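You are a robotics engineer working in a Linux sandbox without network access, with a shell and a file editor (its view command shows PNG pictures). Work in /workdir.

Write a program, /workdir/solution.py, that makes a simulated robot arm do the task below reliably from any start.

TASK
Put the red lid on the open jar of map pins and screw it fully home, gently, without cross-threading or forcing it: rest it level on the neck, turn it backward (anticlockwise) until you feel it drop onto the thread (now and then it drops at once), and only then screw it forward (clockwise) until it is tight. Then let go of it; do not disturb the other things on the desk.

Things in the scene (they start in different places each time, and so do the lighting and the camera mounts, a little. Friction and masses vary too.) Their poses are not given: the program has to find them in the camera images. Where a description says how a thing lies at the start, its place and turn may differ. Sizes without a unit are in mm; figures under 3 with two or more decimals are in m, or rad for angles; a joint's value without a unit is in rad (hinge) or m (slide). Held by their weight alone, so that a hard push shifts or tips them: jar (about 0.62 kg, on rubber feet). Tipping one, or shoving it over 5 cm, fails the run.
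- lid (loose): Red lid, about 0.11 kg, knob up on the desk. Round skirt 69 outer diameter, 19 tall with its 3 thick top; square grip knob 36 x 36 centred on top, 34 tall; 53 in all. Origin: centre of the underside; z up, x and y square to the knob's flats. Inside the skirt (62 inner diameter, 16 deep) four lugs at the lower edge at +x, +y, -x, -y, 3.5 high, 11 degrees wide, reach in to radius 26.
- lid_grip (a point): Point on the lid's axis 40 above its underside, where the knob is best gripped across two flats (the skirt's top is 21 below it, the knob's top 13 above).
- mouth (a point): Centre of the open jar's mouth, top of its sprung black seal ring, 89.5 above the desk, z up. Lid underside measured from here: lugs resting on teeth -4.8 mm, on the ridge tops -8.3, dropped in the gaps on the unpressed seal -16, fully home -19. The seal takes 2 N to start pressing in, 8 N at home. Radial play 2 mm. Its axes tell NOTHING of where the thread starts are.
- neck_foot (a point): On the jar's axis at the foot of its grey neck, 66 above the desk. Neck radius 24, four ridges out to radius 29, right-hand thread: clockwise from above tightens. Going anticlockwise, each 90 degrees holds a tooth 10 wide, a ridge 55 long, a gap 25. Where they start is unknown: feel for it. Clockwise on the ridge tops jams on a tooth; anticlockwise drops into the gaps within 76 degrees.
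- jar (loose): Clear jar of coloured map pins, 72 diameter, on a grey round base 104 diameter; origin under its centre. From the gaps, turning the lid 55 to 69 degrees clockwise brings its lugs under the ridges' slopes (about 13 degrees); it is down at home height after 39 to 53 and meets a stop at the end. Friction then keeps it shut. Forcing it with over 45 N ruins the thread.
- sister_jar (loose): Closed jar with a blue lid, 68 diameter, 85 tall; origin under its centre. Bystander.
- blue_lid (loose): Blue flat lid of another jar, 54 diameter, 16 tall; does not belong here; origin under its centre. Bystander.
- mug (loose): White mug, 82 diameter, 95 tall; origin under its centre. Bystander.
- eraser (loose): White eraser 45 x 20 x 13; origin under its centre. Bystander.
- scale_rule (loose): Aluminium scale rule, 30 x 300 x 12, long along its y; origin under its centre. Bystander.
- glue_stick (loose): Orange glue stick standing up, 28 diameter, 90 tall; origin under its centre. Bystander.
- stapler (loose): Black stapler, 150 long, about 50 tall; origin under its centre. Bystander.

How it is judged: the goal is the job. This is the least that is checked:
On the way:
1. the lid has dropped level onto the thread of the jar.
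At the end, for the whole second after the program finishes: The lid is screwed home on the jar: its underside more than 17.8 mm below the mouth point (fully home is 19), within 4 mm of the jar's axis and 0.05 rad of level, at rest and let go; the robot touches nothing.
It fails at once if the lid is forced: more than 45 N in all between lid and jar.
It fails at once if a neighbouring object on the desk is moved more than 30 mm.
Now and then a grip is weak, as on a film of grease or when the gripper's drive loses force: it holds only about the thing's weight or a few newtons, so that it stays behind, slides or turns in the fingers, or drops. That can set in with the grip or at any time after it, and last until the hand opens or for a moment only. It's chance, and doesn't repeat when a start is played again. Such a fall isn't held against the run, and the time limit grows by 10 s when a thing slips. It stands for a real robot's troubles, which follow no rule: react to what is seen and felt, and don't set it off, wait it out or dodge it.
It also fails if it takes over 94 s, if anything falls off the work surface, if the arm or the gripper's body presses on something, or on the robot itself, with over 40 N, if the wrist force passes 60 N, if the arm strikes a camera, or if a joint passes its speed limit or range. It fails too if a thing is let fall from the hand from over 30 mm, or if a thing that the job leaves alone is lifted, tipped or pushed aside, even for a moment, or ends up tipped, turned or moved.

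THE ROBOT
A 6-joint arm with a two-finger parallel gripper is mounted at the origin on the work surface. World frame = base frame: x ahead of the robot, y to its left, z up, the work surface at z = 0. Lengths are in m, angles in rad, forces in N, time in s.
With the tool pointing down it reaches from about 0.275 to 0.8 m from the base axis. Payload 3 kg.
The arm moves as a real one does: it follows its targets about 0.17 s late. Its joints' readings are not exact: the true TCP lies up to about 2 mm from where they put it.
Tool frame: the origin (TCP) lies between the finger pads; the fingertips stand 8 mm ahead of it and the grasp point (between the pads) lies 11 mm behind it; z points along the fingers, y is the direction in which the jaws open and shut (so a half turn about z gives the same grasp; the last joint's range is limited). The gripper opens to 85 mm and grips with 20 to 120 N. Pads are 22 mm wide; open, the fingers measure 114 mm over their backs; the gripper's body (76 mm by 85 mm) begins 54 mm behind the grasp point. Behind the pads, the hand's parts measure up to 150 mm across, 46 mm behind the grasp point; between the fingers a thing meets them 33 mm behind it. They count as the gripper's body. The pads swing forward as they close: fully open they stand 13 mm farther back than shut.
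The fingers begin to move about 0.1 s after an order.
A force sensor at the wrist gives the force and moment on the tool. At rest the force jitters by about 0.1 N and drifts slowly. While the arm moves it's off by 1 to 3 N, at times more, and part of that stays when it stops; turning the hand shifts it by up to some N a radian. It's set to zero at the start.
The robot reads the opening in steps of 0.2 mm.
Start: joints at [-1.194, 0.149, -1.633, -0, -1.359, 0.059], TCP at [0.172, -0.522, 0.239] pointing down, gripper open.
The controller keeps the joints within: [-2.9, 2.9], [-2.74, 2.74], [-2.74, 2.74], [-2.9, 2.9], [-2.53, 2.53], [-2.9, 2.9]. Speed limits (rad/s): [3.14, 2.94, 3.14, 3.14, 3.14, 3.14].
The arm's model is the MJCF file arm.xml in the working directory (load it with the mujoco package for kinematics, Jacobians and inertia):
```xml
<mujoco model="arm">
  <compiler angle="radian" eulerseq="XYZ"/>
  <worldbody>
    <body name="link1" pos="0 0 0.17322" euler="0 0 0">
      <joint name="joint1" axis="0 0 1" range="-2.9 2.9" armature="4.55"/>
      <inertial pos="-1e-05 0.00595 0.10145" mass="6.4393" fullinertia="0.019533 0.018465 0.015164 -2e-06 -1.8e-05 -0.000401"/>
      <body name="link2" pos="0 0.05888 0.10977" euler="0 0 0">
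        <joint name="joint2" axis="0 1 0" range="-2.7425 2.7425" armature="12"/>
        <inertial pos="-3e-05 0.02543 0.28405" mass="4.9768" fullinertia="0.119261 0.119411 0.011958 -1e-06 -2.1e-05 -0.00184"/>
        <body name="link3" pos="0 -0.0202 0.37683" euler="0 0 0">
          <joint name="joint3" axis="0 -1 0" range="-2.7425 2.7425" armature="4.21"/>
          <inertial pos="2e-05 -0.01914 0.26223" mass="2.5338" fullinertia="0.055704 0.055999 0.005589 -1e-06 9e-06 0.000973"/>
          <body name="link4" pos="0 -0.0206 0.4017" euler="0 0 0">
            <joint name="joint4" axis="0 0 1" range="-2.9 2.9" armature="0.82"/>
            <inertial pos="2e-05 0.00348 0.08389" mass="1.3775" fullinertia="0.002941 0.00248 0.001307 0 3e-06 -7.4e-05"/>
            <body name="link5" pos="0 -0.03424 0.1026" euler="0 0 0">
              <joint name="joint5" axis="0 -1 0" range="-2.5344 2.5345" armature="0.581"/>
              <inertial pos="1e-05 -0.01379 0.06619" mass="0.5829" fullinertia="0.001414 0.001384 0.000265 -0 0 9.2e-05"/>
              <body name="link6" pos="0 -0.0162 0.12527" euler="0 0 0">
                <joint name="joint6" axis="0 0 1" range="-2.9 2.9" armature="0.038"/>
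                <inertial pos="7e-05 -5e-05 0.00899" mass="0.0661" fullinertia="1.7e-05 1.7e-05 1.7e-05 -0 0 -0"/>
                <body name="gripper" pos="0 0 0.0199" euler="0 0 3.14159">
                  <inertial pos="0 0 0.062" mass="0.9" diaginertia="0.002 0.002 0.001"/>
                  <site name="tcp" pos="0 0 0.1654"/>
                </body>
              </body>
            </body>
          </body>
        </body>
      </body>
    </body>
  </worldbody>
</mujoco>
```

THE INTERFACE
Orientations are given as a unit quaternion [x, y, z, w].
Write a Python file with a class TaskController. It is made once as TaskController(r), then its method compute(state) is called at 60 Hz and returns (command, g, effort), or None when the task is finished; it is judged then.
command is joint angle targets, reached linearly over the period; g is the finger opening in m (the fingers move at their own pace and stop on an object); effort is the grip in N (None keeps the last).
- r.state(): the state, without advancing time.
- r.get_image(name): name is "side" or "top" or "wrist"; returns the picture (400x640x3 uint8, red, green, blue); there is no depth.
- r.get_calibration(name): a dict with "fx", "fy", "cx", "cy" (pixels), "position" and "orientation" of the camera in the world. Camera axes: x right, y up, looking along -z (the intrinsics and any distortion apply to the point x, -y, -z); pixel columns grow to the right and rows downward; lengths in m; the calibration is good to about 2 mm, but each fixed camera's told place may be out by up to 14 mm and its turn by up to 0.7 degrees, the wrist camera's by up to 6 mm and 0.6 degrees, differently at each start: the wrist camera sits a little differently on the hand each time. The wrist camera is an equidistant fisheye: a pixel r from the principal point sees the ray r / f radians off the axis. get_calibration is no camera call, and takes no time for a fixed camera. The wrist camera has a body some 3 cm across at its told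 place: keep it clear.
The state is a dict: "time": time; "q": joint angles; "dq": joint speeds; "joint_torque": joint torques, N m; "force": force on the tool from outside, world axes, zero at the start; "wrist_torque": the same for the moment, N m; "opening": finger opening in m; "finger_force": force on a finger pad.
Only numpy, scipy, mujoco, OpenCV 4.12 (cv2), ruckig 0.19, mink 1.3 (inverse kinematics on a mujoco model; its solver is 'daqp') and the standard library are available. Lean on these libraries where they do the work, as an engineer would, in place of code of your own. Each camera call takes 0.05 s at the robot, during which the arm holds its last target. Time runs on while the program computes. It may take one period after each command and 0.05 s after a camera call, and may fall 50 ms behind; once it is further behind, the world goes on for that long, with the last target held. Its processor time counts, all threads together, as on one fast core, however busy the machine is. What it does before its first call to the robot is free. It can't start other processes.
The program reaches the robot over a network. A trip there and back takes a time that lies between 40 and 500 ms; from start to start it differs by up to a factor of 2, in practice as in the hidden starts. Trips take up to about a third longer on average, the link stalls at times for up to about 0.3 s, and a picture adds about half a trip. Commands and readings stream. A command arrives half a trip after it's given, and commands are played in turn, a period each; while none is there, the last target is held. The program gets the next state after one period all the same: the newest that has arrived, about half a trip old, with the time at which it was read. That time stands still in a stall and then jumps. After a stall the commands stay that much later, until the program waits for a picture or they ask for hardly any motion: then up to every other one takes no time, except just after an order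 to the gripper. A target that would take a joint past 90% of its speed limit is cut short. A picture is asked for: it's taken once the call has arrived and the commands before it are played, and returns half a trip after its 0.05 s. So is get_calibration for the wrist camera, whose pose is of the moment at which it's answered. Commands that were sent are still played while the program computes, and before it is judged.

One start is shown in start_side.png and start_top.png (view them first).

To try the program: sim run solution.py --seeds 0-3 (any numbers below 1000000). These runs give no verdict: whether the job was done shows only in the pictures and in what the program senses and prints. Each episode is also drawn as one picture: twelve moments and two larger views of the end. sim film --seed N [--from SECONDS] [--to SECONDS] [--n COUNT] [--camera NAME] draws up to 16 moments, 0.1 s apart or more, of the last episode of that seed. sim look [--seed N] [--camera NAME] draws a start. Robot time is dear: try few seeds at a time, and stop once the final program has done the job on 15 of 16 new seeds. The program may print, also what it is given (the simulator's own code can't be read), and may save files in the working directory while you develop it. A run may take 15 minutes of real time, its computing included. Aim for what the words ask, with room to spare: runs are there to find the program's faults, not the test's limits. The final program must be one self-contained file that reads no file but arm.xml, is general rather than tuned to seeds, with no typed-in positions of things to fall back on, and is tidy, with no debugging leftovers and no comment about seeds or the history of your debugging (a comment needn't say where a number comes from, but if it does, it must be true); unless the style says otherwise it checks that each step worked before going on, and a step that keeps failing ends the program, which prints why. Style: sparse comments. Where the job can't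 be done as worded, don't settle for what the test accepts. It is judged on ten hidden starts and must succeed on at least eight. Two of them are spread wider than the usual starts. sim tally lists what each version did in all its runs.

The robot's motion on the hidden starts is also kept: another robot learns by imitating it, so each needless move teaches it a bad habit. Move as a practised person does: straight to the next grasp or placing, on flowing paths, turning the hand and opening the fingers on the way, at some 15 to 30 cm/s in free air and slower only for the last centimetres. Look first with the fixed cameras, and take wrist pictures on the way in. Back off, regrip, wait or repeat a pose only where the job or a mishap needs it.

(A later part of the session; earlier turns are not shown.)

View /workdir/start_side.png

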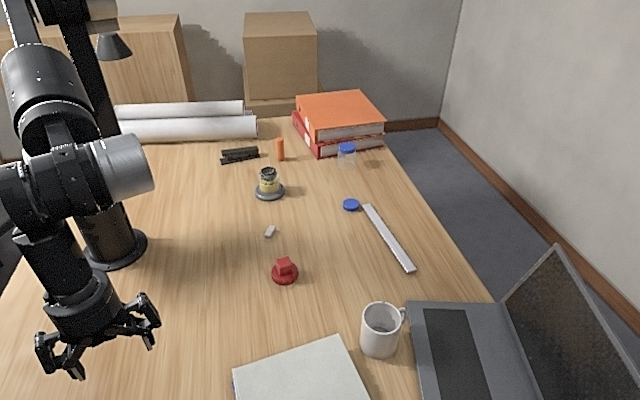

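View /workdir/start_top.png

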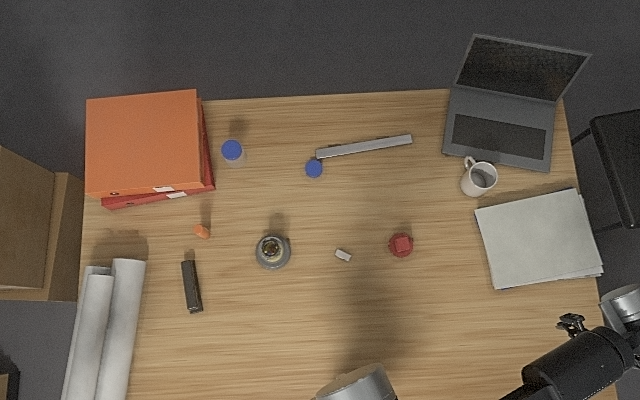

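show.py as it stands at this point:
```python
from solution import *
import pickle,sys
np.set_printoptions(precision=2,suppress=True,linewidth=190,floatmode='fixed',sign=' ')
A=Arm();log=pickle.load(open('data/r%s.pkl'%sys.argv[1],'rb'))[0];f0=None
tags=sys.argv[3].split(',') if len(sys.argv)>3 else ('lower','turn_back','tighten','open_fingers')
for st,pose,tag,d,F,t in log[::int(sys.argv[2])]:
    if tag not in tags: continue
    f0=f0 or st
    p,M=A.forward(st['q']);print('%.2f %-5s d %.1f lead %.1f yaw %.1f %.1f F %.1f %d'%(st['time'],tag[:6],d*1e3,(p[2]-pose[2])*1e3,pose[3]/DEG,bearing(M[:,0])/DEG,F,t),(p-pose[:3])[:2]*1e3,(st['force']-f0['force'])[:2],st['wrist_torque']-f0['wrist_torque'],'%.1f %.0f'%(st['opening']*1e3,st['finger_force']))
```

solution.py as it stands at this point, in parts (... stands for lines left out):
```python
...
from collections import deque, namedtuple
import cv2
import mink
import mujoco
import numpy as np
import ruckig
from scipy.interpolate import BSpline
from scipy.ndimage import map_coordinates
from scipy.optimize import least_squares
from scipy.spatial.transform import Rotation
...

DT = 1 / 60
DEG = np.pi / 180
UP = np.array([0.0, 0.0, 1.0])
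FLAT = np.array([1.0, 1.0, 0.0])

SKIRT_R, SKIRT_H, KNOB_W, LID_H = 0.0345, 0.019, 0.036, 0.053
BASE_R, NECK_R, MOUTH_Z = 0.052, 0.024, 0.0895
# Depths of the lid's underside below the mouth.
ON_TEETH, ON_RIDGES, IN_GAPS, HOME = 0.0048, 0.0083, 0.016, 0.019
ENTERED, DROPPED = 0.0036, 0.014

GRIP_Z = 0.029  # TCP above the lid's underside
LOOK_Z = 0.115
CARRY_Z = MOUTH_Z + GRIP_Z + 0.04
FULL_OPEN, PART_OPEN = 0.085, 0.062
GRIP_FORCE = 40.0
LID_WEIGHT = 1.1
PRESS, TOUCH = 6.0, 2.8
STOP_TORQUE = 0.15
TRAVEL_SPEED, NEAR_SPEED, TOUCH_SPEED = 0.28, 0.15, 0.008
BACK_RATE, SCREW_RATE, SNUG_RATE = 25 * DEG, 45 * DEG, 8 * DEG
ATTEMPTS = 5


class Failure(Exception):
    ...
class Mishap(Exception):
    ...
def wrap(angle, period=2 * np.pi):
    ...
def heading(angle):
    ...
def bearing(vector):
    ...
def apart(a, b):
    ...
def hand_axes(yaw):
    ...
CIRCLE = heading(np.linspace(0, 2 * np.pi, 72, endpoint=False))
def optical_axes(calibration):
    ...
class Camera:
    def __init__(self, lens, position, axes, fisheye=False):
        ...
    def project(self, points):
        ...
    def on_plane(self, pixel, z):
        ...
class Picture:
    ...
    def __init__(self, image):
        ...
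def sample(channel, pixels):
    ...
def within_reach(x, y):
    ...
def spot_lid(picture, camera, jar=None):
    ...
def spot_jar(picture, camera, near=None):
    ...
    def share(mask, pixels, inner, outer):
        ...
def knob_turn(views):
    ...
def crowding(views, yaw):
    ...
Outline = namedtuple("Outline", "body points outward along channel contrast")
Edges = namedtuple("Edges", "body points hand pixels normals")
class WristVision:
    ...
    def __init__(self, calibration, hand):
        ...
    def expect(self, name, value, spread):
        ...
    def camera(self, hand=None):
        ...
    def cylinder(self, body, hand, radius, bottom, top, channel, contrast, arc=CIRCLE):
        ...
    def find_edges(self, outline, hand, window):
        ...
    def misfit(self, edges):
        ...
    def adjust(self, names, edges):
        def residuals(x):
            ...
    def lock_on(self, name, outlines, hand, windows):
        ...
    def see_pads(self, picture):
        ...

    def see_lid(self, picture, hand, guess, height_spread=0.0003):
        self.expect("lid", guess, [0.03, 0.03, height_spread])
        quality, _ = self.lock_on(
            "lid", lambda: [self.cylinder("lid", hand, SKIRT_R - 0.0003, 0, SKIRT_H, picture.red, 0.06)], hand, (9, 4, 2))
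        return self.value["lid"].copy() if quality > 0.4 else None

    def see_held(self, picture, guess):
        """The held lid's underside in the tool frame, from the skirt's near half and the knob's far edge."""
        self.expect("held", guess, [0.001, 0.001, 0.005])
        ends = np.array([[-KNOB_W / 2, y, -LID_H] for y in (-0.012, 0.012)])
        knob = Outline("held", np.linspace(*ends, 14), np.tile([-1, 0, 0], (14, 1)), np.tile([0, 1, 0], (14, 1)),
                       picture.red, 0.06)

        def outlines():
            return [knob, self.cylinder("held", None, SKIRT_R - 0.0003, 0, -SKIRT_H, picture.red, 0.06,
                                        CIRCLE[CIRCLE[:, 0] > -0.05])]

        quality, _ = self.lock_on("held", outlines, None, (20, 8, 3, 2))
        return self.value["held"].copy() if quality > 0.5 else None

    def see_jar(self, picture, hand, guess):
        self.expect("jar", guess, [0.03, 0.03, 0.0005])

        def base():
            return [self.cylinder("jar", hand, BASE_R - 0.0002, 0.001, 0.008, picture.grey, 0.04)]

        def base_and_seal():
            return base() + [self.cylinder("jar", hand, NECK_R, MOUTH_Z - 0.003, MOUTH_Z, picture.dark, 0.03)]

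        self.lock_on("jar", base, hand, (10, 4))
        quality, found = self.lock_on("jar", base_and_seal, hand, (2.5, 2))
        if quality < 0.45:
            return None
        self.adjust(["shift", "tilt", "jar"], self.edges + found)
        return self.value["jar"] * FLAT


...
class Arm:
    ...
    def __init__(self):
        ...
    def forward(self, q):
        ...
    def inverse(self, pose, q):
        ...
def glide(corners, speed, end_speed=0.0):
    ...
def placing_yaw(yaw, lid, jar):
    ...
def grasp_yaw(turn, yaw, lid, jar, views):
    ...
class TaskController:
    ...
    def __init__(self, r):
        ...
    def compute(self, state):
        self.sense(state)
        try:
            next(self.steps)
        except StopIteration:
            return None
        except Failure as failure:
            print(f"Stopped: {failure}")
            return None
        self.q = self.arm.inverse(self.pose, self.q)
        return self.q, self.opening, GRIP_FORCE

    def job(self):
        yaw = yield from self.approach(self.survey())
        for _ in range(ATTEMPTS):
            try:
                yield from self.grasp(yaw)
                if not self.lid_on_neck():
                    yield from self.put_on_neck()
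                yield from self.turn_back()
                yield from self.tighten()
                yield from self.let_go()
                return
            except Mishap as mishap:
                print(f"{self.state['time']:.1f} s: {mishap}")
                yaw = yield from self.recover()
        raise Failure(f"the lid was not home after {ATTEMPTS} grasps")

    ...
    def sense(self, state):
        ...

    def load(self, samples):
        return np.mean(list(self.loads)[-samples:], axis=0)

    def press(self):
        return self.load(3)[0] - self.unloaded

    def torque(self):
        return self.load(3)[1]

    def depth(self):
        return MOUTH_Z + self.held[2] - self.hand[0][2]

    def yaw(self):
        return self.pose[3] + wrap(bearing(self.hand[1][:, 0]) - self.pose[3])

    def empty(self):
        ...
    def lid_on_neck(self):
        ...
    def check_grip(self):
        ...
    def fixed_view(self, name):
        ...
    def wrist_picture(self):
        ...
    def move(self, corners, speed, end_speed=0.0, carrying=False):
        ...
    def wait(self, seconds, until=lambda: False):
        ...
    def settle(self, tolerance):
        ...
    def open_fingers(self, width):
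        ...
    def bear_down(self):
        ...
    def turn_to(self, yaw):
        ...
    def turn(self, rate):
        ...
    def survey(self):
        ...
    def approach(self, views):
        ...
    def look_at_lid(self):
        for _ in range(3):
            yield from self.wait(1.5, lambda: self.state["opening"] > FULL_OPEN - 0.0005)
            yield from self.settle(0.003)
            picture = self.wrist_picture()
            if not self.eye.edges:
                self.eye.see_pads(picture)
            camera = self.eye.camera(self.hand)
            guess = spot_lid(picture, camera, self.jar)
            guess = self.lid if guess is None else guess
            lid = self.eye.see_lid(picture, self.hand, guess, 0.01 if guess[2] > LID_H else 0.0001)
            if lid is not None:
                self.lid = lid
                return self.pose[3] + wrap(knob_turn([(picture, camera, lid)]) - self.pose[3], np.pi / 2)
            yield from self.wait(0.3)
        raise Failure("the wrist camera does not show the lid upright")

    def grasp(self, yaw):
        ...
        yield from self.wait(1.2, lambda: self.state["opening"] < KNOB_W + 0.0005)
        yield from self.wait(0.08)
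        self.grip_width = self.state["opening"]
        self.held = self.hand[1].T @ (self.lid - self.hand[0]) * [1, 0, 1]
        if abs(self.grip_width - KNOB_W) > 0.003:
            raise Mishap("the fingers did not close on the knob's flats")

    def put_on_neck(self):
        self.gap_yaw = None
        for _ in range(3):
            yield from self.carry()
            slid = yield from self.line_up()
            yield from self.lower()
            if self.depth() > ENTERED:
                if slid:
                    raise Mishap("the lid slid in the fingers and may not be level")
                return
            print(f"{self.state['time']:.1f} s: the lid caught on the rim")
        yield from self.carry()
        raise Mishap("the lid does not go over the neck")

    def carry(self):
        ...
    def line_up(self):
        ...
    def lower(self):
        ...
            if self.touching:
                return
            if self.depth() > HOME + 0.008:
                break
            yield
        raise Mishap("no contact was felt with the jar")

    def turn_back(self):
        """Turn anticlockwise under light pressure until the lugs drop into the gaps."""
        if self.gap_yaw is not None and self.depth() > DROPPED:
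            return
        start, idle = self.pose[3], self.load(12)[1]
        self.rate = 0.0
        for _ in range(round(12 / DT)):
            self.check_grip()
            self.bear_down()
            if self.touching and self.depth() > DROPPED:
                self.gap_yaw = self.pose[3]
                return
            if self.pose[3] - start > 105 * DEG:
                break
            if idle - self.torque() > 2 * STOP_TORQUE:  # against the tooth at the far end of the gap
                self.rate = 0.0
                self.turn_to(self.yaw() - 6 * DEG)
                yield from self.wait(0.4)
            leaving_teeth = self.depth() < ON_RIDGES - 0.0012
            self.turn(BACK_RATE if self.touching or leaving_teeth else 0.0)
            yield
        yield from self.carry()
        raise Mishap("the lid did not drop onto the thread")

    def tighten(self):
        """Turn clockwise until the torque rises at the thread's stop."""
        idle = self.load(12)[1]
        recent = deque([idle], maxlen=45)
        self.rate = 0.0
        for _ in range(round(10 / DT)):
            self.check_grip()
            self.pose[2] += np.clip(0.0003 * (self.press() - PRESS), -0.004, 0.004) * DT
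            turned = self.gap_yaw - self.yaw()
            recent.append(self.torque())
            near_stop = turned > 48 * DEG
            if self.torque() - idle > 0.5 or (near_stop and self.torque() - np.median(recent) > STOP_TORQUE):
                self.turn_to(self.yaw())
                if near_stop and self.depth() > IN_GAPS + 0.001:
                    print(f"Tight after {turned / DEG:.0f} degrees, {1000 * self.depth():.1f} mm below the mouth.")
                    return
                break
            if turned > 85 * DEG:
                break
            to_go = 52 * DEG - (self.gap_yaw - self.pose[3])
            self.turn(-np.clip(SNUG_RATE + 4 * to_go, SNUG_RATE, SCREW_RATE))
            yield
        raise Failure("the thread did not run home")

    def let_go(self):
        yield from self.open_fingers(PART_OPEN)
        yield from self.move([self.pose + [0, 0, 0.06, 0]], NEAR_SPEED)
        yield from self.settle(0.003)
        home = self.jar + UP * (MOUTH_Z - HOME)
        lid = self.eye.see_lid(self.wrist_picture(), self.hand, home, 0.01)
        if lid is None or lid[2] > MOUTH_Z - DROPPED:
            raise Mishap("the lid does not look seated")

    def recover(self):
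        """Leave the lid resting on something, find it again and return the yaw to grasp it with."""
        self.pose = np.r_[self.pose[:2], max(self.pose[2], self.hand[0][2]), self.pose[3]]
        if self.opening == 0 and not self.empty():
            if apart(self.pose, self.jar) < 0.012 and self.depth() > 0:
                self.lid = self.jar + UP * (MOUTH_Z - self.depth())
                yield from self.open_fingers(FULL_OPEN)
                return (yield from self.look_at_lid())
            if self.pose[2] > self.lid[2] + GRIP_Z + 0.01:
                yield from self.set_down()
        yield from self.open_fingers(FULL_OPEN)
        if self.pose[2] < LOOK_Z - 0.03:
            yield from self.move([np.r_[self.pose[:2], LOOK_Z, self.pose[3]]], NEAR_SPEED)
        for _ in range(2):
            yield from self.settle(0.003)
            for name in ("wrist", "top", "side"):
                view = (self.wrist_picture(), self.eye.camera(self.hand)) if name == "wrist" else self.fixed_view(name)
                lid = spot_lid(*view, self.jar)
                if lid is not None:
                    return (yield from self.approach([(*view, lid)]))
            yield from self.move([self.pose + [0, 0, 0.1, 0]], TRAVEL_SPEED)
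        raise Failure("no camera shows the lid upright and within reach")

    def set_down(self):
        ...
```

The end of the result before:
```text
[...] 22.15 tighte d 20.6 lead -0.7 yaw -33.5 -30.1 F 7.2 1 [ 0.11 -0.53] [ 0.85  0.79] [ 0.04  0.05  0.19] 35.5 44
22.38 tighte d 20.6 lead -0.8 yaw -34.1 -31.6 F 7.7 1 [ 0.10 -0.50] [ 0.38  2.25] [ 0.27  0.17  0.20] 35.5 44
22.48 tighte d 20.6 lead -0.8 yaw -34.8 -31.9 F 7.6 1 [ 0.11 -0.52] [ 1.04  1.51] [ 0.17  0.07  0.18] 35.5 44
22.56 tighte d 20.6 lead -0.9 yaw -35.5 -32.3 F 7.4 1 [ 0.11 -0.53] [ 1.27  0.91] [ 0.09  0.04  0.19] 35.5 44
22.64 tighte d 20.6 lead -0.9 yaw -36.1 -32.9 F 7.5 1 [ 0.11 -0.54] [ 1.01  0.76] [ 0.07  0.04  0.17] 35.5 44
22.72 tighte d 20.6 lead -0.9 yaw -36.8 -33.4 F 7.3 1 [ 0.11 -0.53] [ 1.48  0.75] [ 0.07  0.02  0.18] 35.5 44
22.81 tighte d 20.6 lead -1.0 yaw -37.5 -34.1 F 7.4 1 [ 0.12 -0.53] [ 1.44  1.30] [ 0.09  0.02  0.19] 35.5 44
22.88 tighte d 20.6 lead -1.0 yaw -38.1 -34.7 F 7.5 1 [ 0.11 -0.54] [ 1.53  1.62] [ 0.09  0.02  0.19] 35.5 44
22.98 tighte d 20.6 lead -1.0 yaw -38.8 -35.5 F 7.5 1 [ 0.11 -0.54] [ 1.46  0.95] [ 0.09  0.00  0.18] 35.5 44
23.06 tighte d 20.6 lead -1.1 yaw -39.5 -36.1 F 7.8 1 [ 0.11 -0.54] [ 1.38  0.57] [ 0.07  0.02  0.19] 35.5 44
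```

```bash
cd /workdir; python show.py 255921 6 tighten | cut -c1-140; cat > t7.py <<'E'
from solution import *
import pickle,sys
np.set_printoptions(precision=1,suppress=True,linewidth=190)
A=Arm();rows=[]
for k in sys.argv[1:]:
    log,P,cal=pickle.load(open(f'data/r{k}.pkl','rb'));P=[p for p in P if p[0]=='wrist']
    W=WristVision(cal['wrist'],A.forward(log[0][0]['q']));W.see_pads(Picture(P[0][1]))
    p=Picture(P[1][1]);W.expect('held',[-.0003,0,.0297],1);cam=W.camera()
    S=6;x0,y0=200,175
    im=cv2.resize(P[1][1][y0:y0+170,x0:x0+160,::-1],None,fx=S,fy=S,interpolation=cv2.INTER_CUBIC)
    im=(255*(im/255)**.7).astype('u1')
    dot=lambda Q,col:[cv2.circle(im,tuple(np.round((q-[x0,y0]+.5)*S).astype(int).tolist()),1,col,-1) for q in cam.project(Q+W.value['held'])]
    dot(CIRCLE*SKIRT_R,(0,255,0));dot(CIRCLE*SKIRT_R-UP*SKIRT_H,(255,255,0))
    c=np.array([[1,1,0],[1,-1,0],[-1,-1,0],[-1,1,0]])*.018-UP*LID_H
    for i in range(4):dot(np.linspace(c[i],c[i-1],12),(0,255,255))
    o=W.cylinder('held',None,SKIRT_R,0,-SKIRT_H,p.red,.0,np.roll(CIRCLE,18,0)[:37]);print(W.misfit(W.find_edges(o,None,6)))
    rows.append(im)
cv2.imwrite('pics/z.png',np.hstack(rows))
E
python t7.py 283321 255921
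```

View /workdir/pics/z.png

```text
17.02 tighte d 17.8 lead 2.0 yaw 18.3 19.5 F 3.6 1 [-0.00 -0.09] [ 0.00  0.00] [ 0.00  0.00  0.00] 35.5 43
17.12 tighte d 18.5 lead 1.3 yaw 14.4 19.5 F 5.0 1 [ 0.02 -0.12] [-0.30  0.63] [ 0.05  0.09 -0.01] 35.5 43
17.23 tighte d 19.1 lead 0.7 yaw 9.9 19.1 F 6.1 1 [ 0.08 -0.15] [ 0.32  0.96] [ 0.12  0.01  0.04] 35.5 43
17.33 tighte d 19.3 lead 0.5 yaw 5.4 16.8 F 6.1 1 [ 0.14 -0.16] [ 0.67  1.58] [ 0.36 -0.03  0.06] 35.5 43
17.43 tighte d 19.4 lead 0.4 yaw 0.9 13.5 F 6.3 1 [ 0.13 -0.17] [ 0.90  2.02] [ 0.49 -0.07  0.06] 35.5 43
17.52 tighte d 19.4 lead 0.4 yaw -3.6 9.7 F 6.6 1 [ 0.10 -0.18] [ 1.48  2.23] [ 0.53 -0.05  0.06] 35.5 43
17.62 tighte d 19.4 lead 0.3 yaw -8.1 4.9 F 6.8 1 [ 0.06 -0.19] [ 1.00  1.93] [ 0.51 -0.04  0.07] 35.5 43
17.73 tighte d 19.4 lead 0.3 yaw -12.6 0.5 F 6.7 1 [ 0.05 -0.21] [ 2.02  2.56] [ 0.55 -0.06  0.05] 35.5 43
17.83 tighte d 19.5 lead 0.3 yaw -17.1 -4.4 F 6.9 1 [ 0.03 -0.22] [ 1.79  1.68] [ 0.59 -0.03  0.05] 35.5 43
17.93 tighte d 19.5 lead 0.2 yaw -21.6 -8.5 F 6.8 1 [ 0.02 -0.25] [ 2.17  0.62] [ 0.50 -0.13  0.04] 35.5 43
18.02 tighte d 19.5 lead 0.2 yaw -25.8 -13.0 F 6.7 1 [-0.00 -0.29] [ 1.97  0.24] [ 0.50 -0.07  0.04] 35.5 43
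18.12 tighte d 19.5 lead 0.2 yaw -28.8 -17.5 F 6.7 1 [-0.02 -0.29] [ 1.77 -0.59] [ 0.51  0.00  0.03] 35.5 43
18.23 tighte d 19.5 lead 0.2 yaw -30.1 -21.9 F 3.5 1 [-0.04 -0.37] [ 1.77 -4.28] [-0.19 -0.03  0.05] 35.5 43
18.32 tighte d 19.5 lead 0.3 yaw -31.4 -25.6 F 2.5 1 [-0.05 -0.37] [ 2.12 -4.40] [-0.20 -0.03  0.06] 35.5 43
18.43 tighte d 19.5 lead 0.4 yaw -32.5 -28.6 F 2.7 1 [-0.05 -0.37] [ 1.92 -4.63] [-0.19 -0.02  0.05] 35.5 43
18.53 tighte d 19.5 lead 0.5 yaw -33.3 -30.5 F 2.9 1 [-0.05 -0.38] [ 1.87 -4.75] [-0.16 -0.04  0.06] 35.5 43
18.62 tighte d 19.5 lead 0.5 yaw -34.1 -31.8 F 2.6 1 [-0.04 -0.39] [ 1.50 -4.79] [-0.13  0.08  0.05] 35.5 43
18.73 tighte d 19.5 lead 0.6 yaw -34.9 -32.8 F 2.7 1 [ 0.16 -0.48] [ 2.10 -5.36] [-0.13  0.02  0.05] 35.5 43
18.82 tighte d 19.8 lead 0.4 yaw -35.7 -33.7 F 5.0 1 [ 0.09 -0.45] [ 2.51 -5.19] [-0.15 -0.09  0.01] 35.5 43
18.93 tighte d 19.8 lead 0.4 yaw -36.5 -34.5 F 5.0 1 [ 0.06 -0.45] [ 2.00 -5.41] [-0.18 -0.03  0.01] 35.5 43
19.03 tighte d 19.8 lead 0.4 yaw -37.3 -35.4 F 4.7 1 [ 0.03 -0.44] [ 1.79 -5.68] [-0.18 -0.03 -0.01] 35.5 43
19.12 tighte d 20.2 lead 0.1 yaw -38.1 -36.1 F 7.3 1 [-0.04 -0.43] [ 2.70 -6.36] [-0.27 -0.26 -0.00] 35.5 43
19.23 tighte d 20.4 lead -0.2 yaw -38.9 -36.9 F 8.6 1 [-0.10 -0.41] [ 2.59 -6.05] [-0.26 -0.18  0.01] 35.5 43
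19.32 tighte d 20.4 lead -0.3 yaw -39.7 -37.8 F 8.3 1 [-0.11 -0.41] [ 2.20 -5.98] [-0.23 -0.10 -0.01] 35.5 43
19.43 tighte d 20.4 lead -0.3 yaw -40.5 -38.6 F 8.3 1 [-0.12 -0.41] [ 2.05 -5.91] [-0.20 -0.08  0.00] 35.5 43
19.52 tighte d 20.4 lead -0.4 yaw -41.3 -39.4 F 8.4 1 [-0.12 -0.41] [ 1.89 -6.29] [-0.18 -0.08 -0.01] 35.5 43
19.62 tighte d 20.4 lead -0.5 yaw -42.1 -40.2 F 8.6 1 [-0.12 -0.41] [ 1.63 -5.82] [-0.16 -0.10 -0.01] 35.5 43
19.73 tighte d 20.4 lead -0.5 yaw -42.9 -41.0 F 8.5 1 [-0.13 -0.41] [ 1.44 -5.54] [-0.10 -0.09 -0.00] 35.5 43
19.83 tighte d 20.4 lead -0.6 yaw -43.7 -41.8 F 8.3 1 [-0.13 -0.41] [ 1.82 -5.68] [-0.05 -0.09 -0.01] 35.5 43
19.93 tighte d 20.4 lead -0.7 yaw -44.5 -42.6 F 8.4 1 [-0.13 -0.40] [ 1.74 -5.51] [-0.03 -0.10 -0.01] 35.5 43
20.02 tighte d 20.4 lead -0.8 yaw -45.3 -43.4 F 8.3 1 [-0.13 -0.41] [ 1.67 -5.21] [ 0.01 -0.11 -0.00] 35.5 44
20.12 tighte d 20.4 lead -0.8 yaw -46.1 -44.2 F 8.3 1 [-0.13 -0.40] [ 1.61 -4.92] [ 0.05 -0.11 -0.00] 35.5 44
20.23 tighte d 20.4 lead -0.9 yaw -46.9 -45.0 F 8.7 1 [-0.14 -0.41] [ 1.67 -4.92] [ 0.05 -0.13  0.00] 35.5 44
20.32 tighte d 20.4 lead -1.0 yaw -47.7 -45.8 F 8.1 1 [-0.14 -0.41] [ 1.79 -5.04] [ 0.09 -0.12  0.01] 35.5 44
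20.43 tighte d 20.4 lead -1.0 yaw -48.5 -46.6 F 8.2 1 [-0.14 -0.41] [ 2.12 -4.71] [ 0.11 -0.13 -0.00] 35.5 44
20.53 tighte d 20.4 lead -1.1 yaw -49.3 -47.4 F 8.5 1 [-0.15 -0.41] [ 1.95 -5.04] [ 0.11 -0.13 -0.00] 35.5 44
20.62 tighte d 20.4 lead -1.2 yaw -50.1 -48.2 F 8.6 1 [-0.15 -0.41] [ 1.65 -5.70] [ 0.13 -0.12 -0.01] 35.5 44
20.73 tighte d 20.4 lead -1.3 yaw -50.9 -49.0 F 9.0 1 [-0.16 -0.41] [ 1.39 -5.50] [ 0.14 -0.12 -0.01] 35.5 44
20.82 tighte d 20.4 lead -1.4 yaw -51.7 -49.8 F 8.8 1 [-0.16 -0.41] [ 1.36 -5.38] [ 0.15 -0.11 -0.02] 35.5 44
20.93 tighte d 20.4 lead -1.4 yaw -52.5 -50.6 F 8.3 1 [-0.17 -0.42] [ 1.26 -5.30] [ 0.16 -0.10 -0.01] 35.5 44
21.03 tighte d 20.4 lead -1.5 yaw -53.3 -51.4 F 8.6 1 [-0.19 -0.39] [ 0.64 -4.23] [ 0.37  0.06  0.10] 35.5 44
21.12 tighte d 20.4 lead -1.6 yaw -54.1 -52.1 F 8.5 1 [-0.18 -0.43] [ 1.03 -5.65] [ 0.12 -0.04  0.11] 35.5 44
[-0.4  1.8  1.1  0.7  1.7  0.4  1.1  0.2 -0.2  2.8  0.2  1.6  0.3  1.9  0.6  1.1  1.4  1.   2.4  1.6  1.9  2.1  1.5  1.6  2.6  1.8  2.3  2.3  4.8  5.1  1.2  1.5  0.4  0.7  1.5]
[-3.6  1.8  1.1  1.3  1.5  0.5  0.7  0.4 -0.3  0.   0.6  0.3  1.4  0.4  1.4  0.4  0.4  0.9  1.   1.   0.9  1.   0.9  1.3  0.5  1.1  1.2  1.2  1.1  0.6  2.   1.1  1.2  5.2  0.   0.9]
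```

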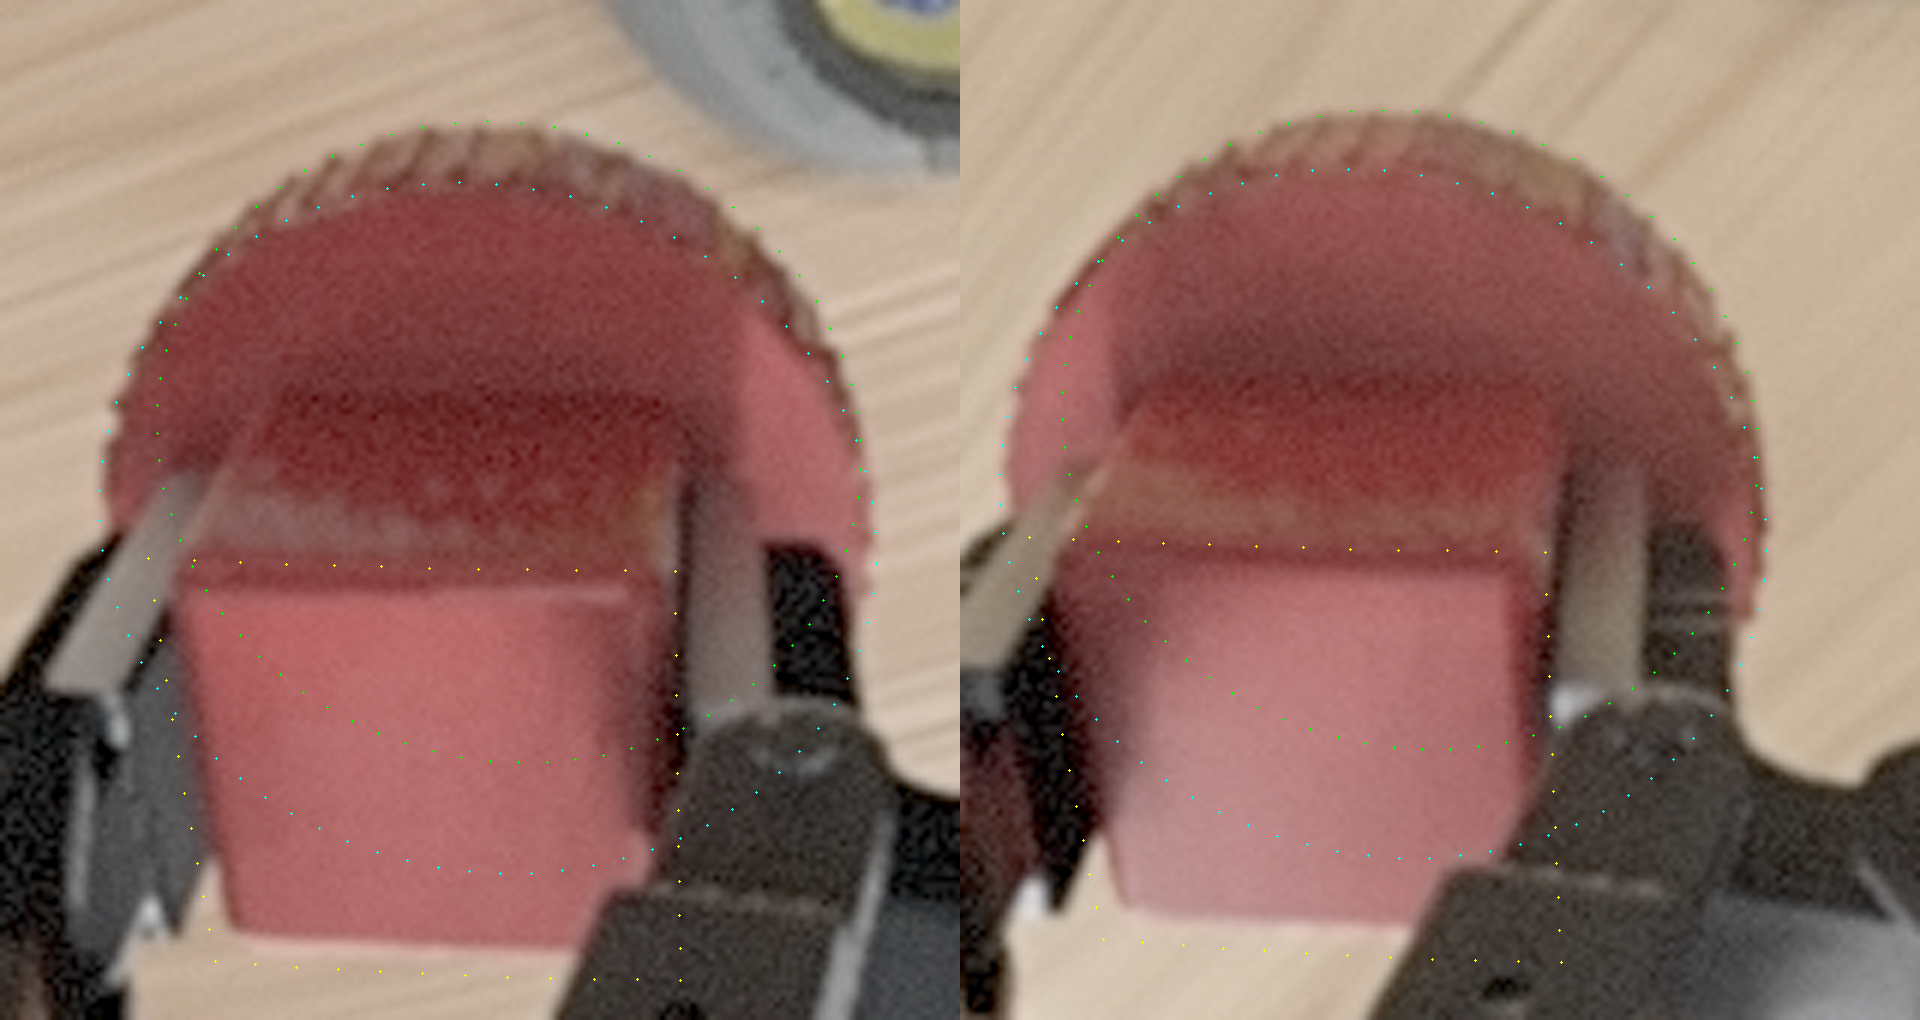

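```bash
cd /workdir; python show.py 255921 9 turn_back | cut -c1-140|tail -22; python - <<'E'
s=open('solution.py').read()
def sub(a,b,new):
    global s
    i=s.index(a);j=s.index(b,i);s=s[:i]+new+s[j:]
def rep(a,b):
    global s
    assert a in s,a
    s=s.replace(a,b)
sub("PRESS, TOUCH =","ATTEMPTS",'''TOUCH, PRESS, SEAL_PRESS = 2.8, 6.0, 9.0
STOP_TORQUE = 0.05
TRAVEL_SPEED, NEAR_SPEED, TOUCH_SPEED = 0.28, 0.15, 0.01
BACK_RATE, SCREW_RATE, SNUG_RATE = 25 * DEG, 45 * DEG, 12 * DEG
''')
rep("BASE_R, NECK_R","SKIRT_EDGE, KNOB_EDGE = 0.034, 0.0151  # where their rounded edges appear in pictures\nBASE_R, NECK_R")
rep('hand, SKIRT_R - 0.0003, 0, SKIRT_H','hand, SKIRT_EDGE, 0, SKIRT_H')
sub("    def see_held","    def see_jar",'''    def see_held(self, picture, guess):
        """The held lid's underside in the tool frame, from the knob's far edge and the skirt's flanks."""
        self.expect("held", guess, [0.0005, 0.001, 0.005])
        ends = np.array([[-KNOB_EDGE, y, -LID_H] for y in (-0.012, 0.007)])
        knob = Outline("held", np.linspace(*ends, 14), np.tile([-1, 0, 0], (14, 1)), np.tile([0, 1, 0], (14, 1)),
                       picture.red, 0.04)
        flanks = CIRCLE[(CIRCLE[:, 0] > 0) & (CIRCLE[:, 0] < 0.72)]  # the near side mirrors the desk

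        def outlines():
            return [knob, self.cylinder("held", None, SKIRT_EDGE, 0, -SKIRT_H, picture.red, 0.04, flanks)]

        quality, _ = self.lock_on("held", outlines, None, (30, 8, 3, 2))
        return self.value["held"].copy() if quality > 0.6 else None

''')
rep('''                if not self.lid_on_neck():
                    yield from self.put_on_neck()
                yield from self.turn_back()
''','''                yield from self.start_thread()
''')
sub("    def put_on_neck","    def carry",'''    def start_thread(self):
        if self.lid_on_neck() and (yield from self.turn_back()):
            return
        self.gap_yaw = None
        for _ in range(3):
            yield from self.carry()
            slid = yield from self.line_up()
            yield from self.lower()
            if self.depth() < ENTERED:
                self.say("the lid caught on the rim")
            elif slid:
                raise Mishap("the lid slid in the fingers and may not be level")
            elif (yield from self.turn_back()):
                return
        yield from self.carry()
        yield from self.set_down()
        yield from self.open_fingers(FULL_OPEN)
        raise Failure("the lid does not go onto the thread")

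''')
sub("    def turn_back","    def recover",'''    def turn_back(self):
        """Turn anticlockwise under light pressure; return whether the lugs dropped into the gaps."""
        if self.gap_yaw is not None and self.depth() > DROPPED:
            return True
        start = brisk_until = self.pose[3]
        rested = self.depth()
        self.rate = 0.0
        for _ in range(round(10 / DT)):
            self.check_grip()
            self.bear_down()
            if self.touching:
                rested = self.depth()
                if rested > DROPPED:
                    self.gap_yaw = self.pose[3]
                    self.say(f"dropped onto the thread after {(self.pose[3] - start) / DEG:.0f} degrees backward")
                    return True
            if self.pose[3] - start > 105 * DEG or self.depth() > HOME + 0.008:
                break
            leaving_teeth = rested < (ON_TEETH + ON_RIDGES) / 2 and self.depth() < rested + 0.005
            if leaving_teeth and self.touching:
                brisk_until = self.pose[3] + 35 * DEG
            on_ridges = self.touching and not leaving_teeth
            rate = SCREW_RATE if on_ridges and self.pose[3] < brisk_until else BACK_RATE
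            self.turn(rate if on_ridges or leaving_teeth else 0.0)
            yield
        self.say("the lid did not drop onto the thread")
        return False

    def tighten(self):
        """Press the seal in and turn clockwise until the torque steps up at the thread's stop."""
        recent = deque(maxlen=50)
        self.rate = 0.0
        for _ in range(round(8 / DT)):
            self.check_grip()
            self.pose[2] += np.clip(0.0003 * (self.press() - SEAL_PRESS), -0.004, 0.004) * DT
            turned = self.gap_yaw - self.yaw()
            recent.append(self.load(5)[1])
            if turned > 52 * DEG and len(recent) > 30 and recent[-1] - np.median(recent) > STOP_TORQUE:
                self.turn_to(0.7 * self.pose[3] + 0.3 * self.yaw())
                self.say(f"tight after {turned / DEG:.0f} degrees forward")
                return
            if turned > 75 * DEG:  # longer than the thread, so the jar is turning along
                break
            to_go = 54 * DEG - (self.gap_yaw - self.pose[3])
            self.turn(-np.clip(SNUG_RATE + 4 * to_go, SNUG_RATE, SCREW_RATE))
            yield
        self.say("turned the thread's whole length without feeling its stop")

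    def let_go(self):
        """Open, check that the thread holds the lid down against the sprung seal, and lift clear."""
        yield from self.wait(0.1)
        yield from self.open_fingers(PART_OPEN)
        lid = self.eye.see_held(self.wrist_picture(), self.held)
        depth = self.depth() + (0.0 if lid is None else lid[2] - self.held[2])
        if depth < (IN_GAPS + HOME) / 2:
            self.gap_yaw = None
            raise Mishap("the lid did not stay down")
        self.say(f"the lid is {1000 * depth:.1f} mm below the mouth" + (" by feel alone" if lid is None else ""))
        yield from self.move([self.pose + [0, 0, 0.06, 0]], NEAR_SPEED)

''')
rep('''    def torque(self):
        return self.load(3)[1]

''','')
rep('''    # Sensing
''','''    def say(self, news):
        print(f"{self.state['time']:.1f} s: {news}")

    # Sensing
''')
rep('''print(f"{self.state['time']:.1f} s: {mishap}")''','self.say(mishap)')
rep('''print(f"Stopped: {failure}")''','''self.say(f"giving up, {failure}")''')
rep("if self.opening == 0 and not self.empty():","if not self.empty():")
rep('''                return self.pose[3] + wrap(knob_turn([(picture, camera, lid)]) - self.pose[3], np.pi / 2)
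''','''                near = self.pose[3]
                if self.lid_on_neck() and not -80 * DEG < near - bearing(lid) < 55 * DEG:  # too near the wrist's limit
                    near -= np.sign(near - bearing(lid)) * np.pi / 2
                    self.gap_yaw = None if self.gap_yaw is None else self.gap_yaw + near - self.pose[3]
                return near + wrap(knob_turn([(picture, camera, lid)]) - near, np.pi / 2)
''')
open('solution.py','w').write(s)
E
cat solution.py devtail.py > dev.py; sim run dev.py --seeds 0-3
```

```text
13.78 turn_b d 9.0 lead 1.8 yaw -24.7 -27.6 F 0.1 0 [-0.19 -0.26] [ 2.30  1.16] [-0.08 -0.18  0.03] 35.5 43
13.93 turn_b d 9.6 lead 0.9 yaw -23.9 -25.4 F 6.8 1 [-0.01 -0.33] [ 1.02  2.35] [ 0.07  0.09 -0.02] 35.5 43
14.08 turn_b d 9.6 lead 0.7 yaw -20.1 -24.5 F 11.2 1 [ 0.17 -0.37] [ 1.34  2.97] [ 0.24  0.11 -0.05] 35.5 44
14.22 turn_b d 9.6 lead 0.5 yaw -16.4 -22.2 F 11.4 1 [ 0.23 -0.37] [ 1.94  2.89] [ 0.19  0.00 -0.03] 35.5 44
14.38 turn_b d 9.6 lead 0.4 yaw -12.6 -18.7 F 11.0 1 [ 0.25 -0.32] [ 1.79  4.28] [ 0.44 -0.08 -0.04] 35.5 44
14.52 turn_b d 9.6 lead 0.2 yaw -8.9 -15.2 F 10.7 1 [ 0.25 -0.27] [ 1.41  6.01] [ 0.64  0.00 -0.02] 35.5 44
14.68 turn_b d 9.6 lead 0.1 yaw -5.1 -11.3 F 11.2 1 [ 0.23 -0.24] [ 1.32  6.55] [ 0.72  0.14 -0.03] 35.5 44
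14.83 turn_b d 9.6 lead -0.1 yaw -1.4 -7.3 F 11.2 1 [ 0.24 -0.22] [ 1.38  7.17] [ 0.73  0.09 -0.01] 35.5 44
14.98 turn_b d 9.6 lead -0.2 yaw 2.4 -3.6 F 11.1 1 [ 0.26 -0.20] [ 2.29  6.51] [ 0.67 -0.08 -0.01] 35.5 44
15.12 turn_b d 9.6 lead -0.4 yaw 6.1 -0.0 F 10.7 1 [ 0.27 -0.18] [ 2.12  6.61] [ 0.60 -0.21 -0.00] 35.5 44
15.28 turn_b d 9.6 lead -0.5 yaw 9.9 3.7 F 8.6 1 [ 0.25 -0.16] [ 1.84  7.69] [ 0.62 -0.21 -0.01] 35.5 44
15.43 turn_b d 9.7 lead -0.6 yaw 13.6 7.7 F 6.6 1 [ 0.22 -0.12] [ 1.72  7.26] [ 0.64 -0.28  0.01] 35.5 43
15.53 turn_b d 9.7 lead -0.6 yaw 17.4 10.2 F 3.4 1 [ 0.19 -0.09] [ 1.19  7.91] [ 0.65 -0.22  0.03] 35.5 43
15.72 turn_b d 9.7 lead 0.2 yaw 19.5 14.6 F 0.9 0 [ 0.17 -0.09] [ 0.66  7.21] [ 0.42 -0.18  0.06] 35.5 43
15.88 turn_b d 9.8 lead 1.4 yaw 19.5 17.6 F 0.2 0 [ 0.15 -0.10] [ 0.24  6.70] [ 0.33 -0.12  0.07] 35.5 43
16.02 turn_b d 9.8 lead 2.6 yaw 19.5 19.1 F 0.4 0 [ 0.15 -0.10] [ 0.19  6.70] [ 0.30 -0.13  0.07] 35.5 43
16.18 turn_b d 11.3 lead 2.3 yaw 19.5 19.4 F 0.4 0 [-0.05 -0.07] [ 0.48  5.04] [-0.09 -0.18  0.08] 35.5 43
16.32 turn_b d 12.8 lead 1.9 yaw 19.5 19.5 F 0.3 0 [-0.25  0.01] [ 0.79  5.25] [-0.08 -0.18  0.08] 35.5 43
16.48 turn_b d 13.8 lead 2.2 yaw 19.5 19.5 F 0.3 0 [-0.08 -0.05] [ 0.55  4.94] [-0.11 -0.18  0.08] 35.5 43
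16.63 turn_b d 15.0 lead 2.2 yaw 19.5 19.5 F 0.3 0 [-0.06 -0.06] [ 0.67  5.24] [-0.09 -0.19  0.08] 35.5 43
16.77 turn_b d 16.1 lead 2.3 yaw 19.5 19.5 F 0.5 0 [-0.05 -0.07] [ 0.71  4.92] [-0.08 -0.20  0.08] 35.5 43
16.93 turn_b d 17.2 lead 2.3 yaw 19.5 19.5 F 2.3 0 [-0.02 -0.08] [ 0.28  5.42] [-0.05 -0.08  0.08] 35.5 43
seed 0: ran (18.83 s, 0.07 s of it while the program computed)
  peaks (forces smoothed over 0.04 s; joint_speed as a share of its limit): {'wrist_N': 9.35, 'joint_speed': 0.25}
  printed:
        shift q=1.00 [ 4.1  -2.85  3.1 ] prior [0. 0. 0.]
        lid q=0.72 [615.54 159.43  -0.02] prior [619.12 157.26  -0.  ]
        jar q=0.69 [ 682.17 -203.03    0.13] prior [ 684. -202.    0.]
        jar q=0.81 [ 682.19 -203.22   -1.8 ] prior [ 684. -202.    0.]
        held q=0.91 [-0.65  0.04 30.02] prior [-0.42  0.   29.64]
    13.9 s: dropped onto the thread after 69 degrees backward
    16.1 s: tight after 61 degrees forward
        held q=0.97 [-0.17 -0.33 28.37] prior [-0.47  0.09 29.64]
    16.7 s: the lid is 18.9 mm below the mouth
    log 283321
seed 1: ran (19.0 s, 0.06 s of it while the program computed)
  peaks (forces smoothed over 0.04 s; joint_speed as a share of its limit): {'wrist_N': 10.89, 'joint_speed': 0.25}
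  printed:
        shift q=1.00 [3.27 3.18 2.08] prior [0. 0. 0.]
        lid q=0.86 [631.01 116.79   0.01] prior [631.48 114.37  -0.  ]
        jar q=0.97 [ 575.85 -267.8    -0.77] prior [ 576. -270.    0.]
        jar q=0.94 [ 575.5  -268.06   -1.94] prior [ 576. -270.    0.]
        held q=0.97 [-0.15  0.11 29.79] prior [-0.25  0.   29.75]
    14.0 s: dropped onto the thread after 67 degrees backward
    16.3 s: tight after 62 degrees forward
        held q=0.85 [ 0.27  0.01 28.23] prior [-0.13  0.12 29.75]
    16.8 s: the lid is 18.8 mm below the mouth
    log 255921
seed 2: ran (18.29 s, 0.06 s of it while the program computed)
  peaks (forces smoothed over 0.04 s; joint_speed as a share of its limit): {'wrist_N': 23.22, 'joint_speed': 0.25}
  printed:
        shift q=1.00 [ 5.24 -1.7   0.31] prior [0. 0. 0.]
        lid q=0.82 [510.75 125.37  -0.02] prior [512.9 122.1   0. ]
        jar q=0.64 [493.89 -97.7    0.13] prior [496. -98.   0.]
        jar q=0.78 [494.57 -97.2   -2.29] prior [496. -98.   0.]
        held q=0.94 [-0.31  0.18 29.31] prior [-0.13  0.   29.33]
    13.1 s: dropped onto the thread after 30 degrees backward
    15.5 s: tight after 62 degrees forward
        held q=0.79 [-0.24 -1.1  28.21] prior [-0.32  0.18 29.33]
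    16.0 s: the lid is 18.5 mm below the mouth
    log 274363
seed 3: ran (19.02 s, 0.06 s of it while the program computed)
  peaks (forces smoothed over 0.04 s; joint_speed as a share of its limit): {'wrist_N': 14.0, 'joint_speed': 0.25}
  printed:
        shift q=1.00 [ 0.49 -1.15  3.66] prior [0. 0. 0.]
        lid q=0.75 [ 525.63 -302.16   -0.01] prior [ 528.33 -304.98   -0.  ]
        jar q=0.62 [605.86 266.73   0.38] prior [608. 266.   0.]
        jar q=0.77 [606.32 266.54  -3.43] prior [608. 266.   0.]
        held q=0.94 [-0.07  0.2  29.09] prior [-0.52  0.   29.6 ]
    13.7 s: dropped onto the thread after 54 degrees backward
    16.3 s: tight after 62 degrees forward
        held q=0.85 [ 0.11  0.24 27.85] prior [-0.3   0.13 29.6 ]
    16.9 s: the lid is 18.3 mm below the mouth
    log 286462
seed 0 drawn, picture: /workdir/pics/film_16_0.png
seed 1 drawn, picture: /workdir/pics/film_16_1.png
seed 2 drawn, picture: /workdir/pics/film_16_2.png
seed 3 drawn, picture: /workdir/pics/film_16_3.png
4 run
```

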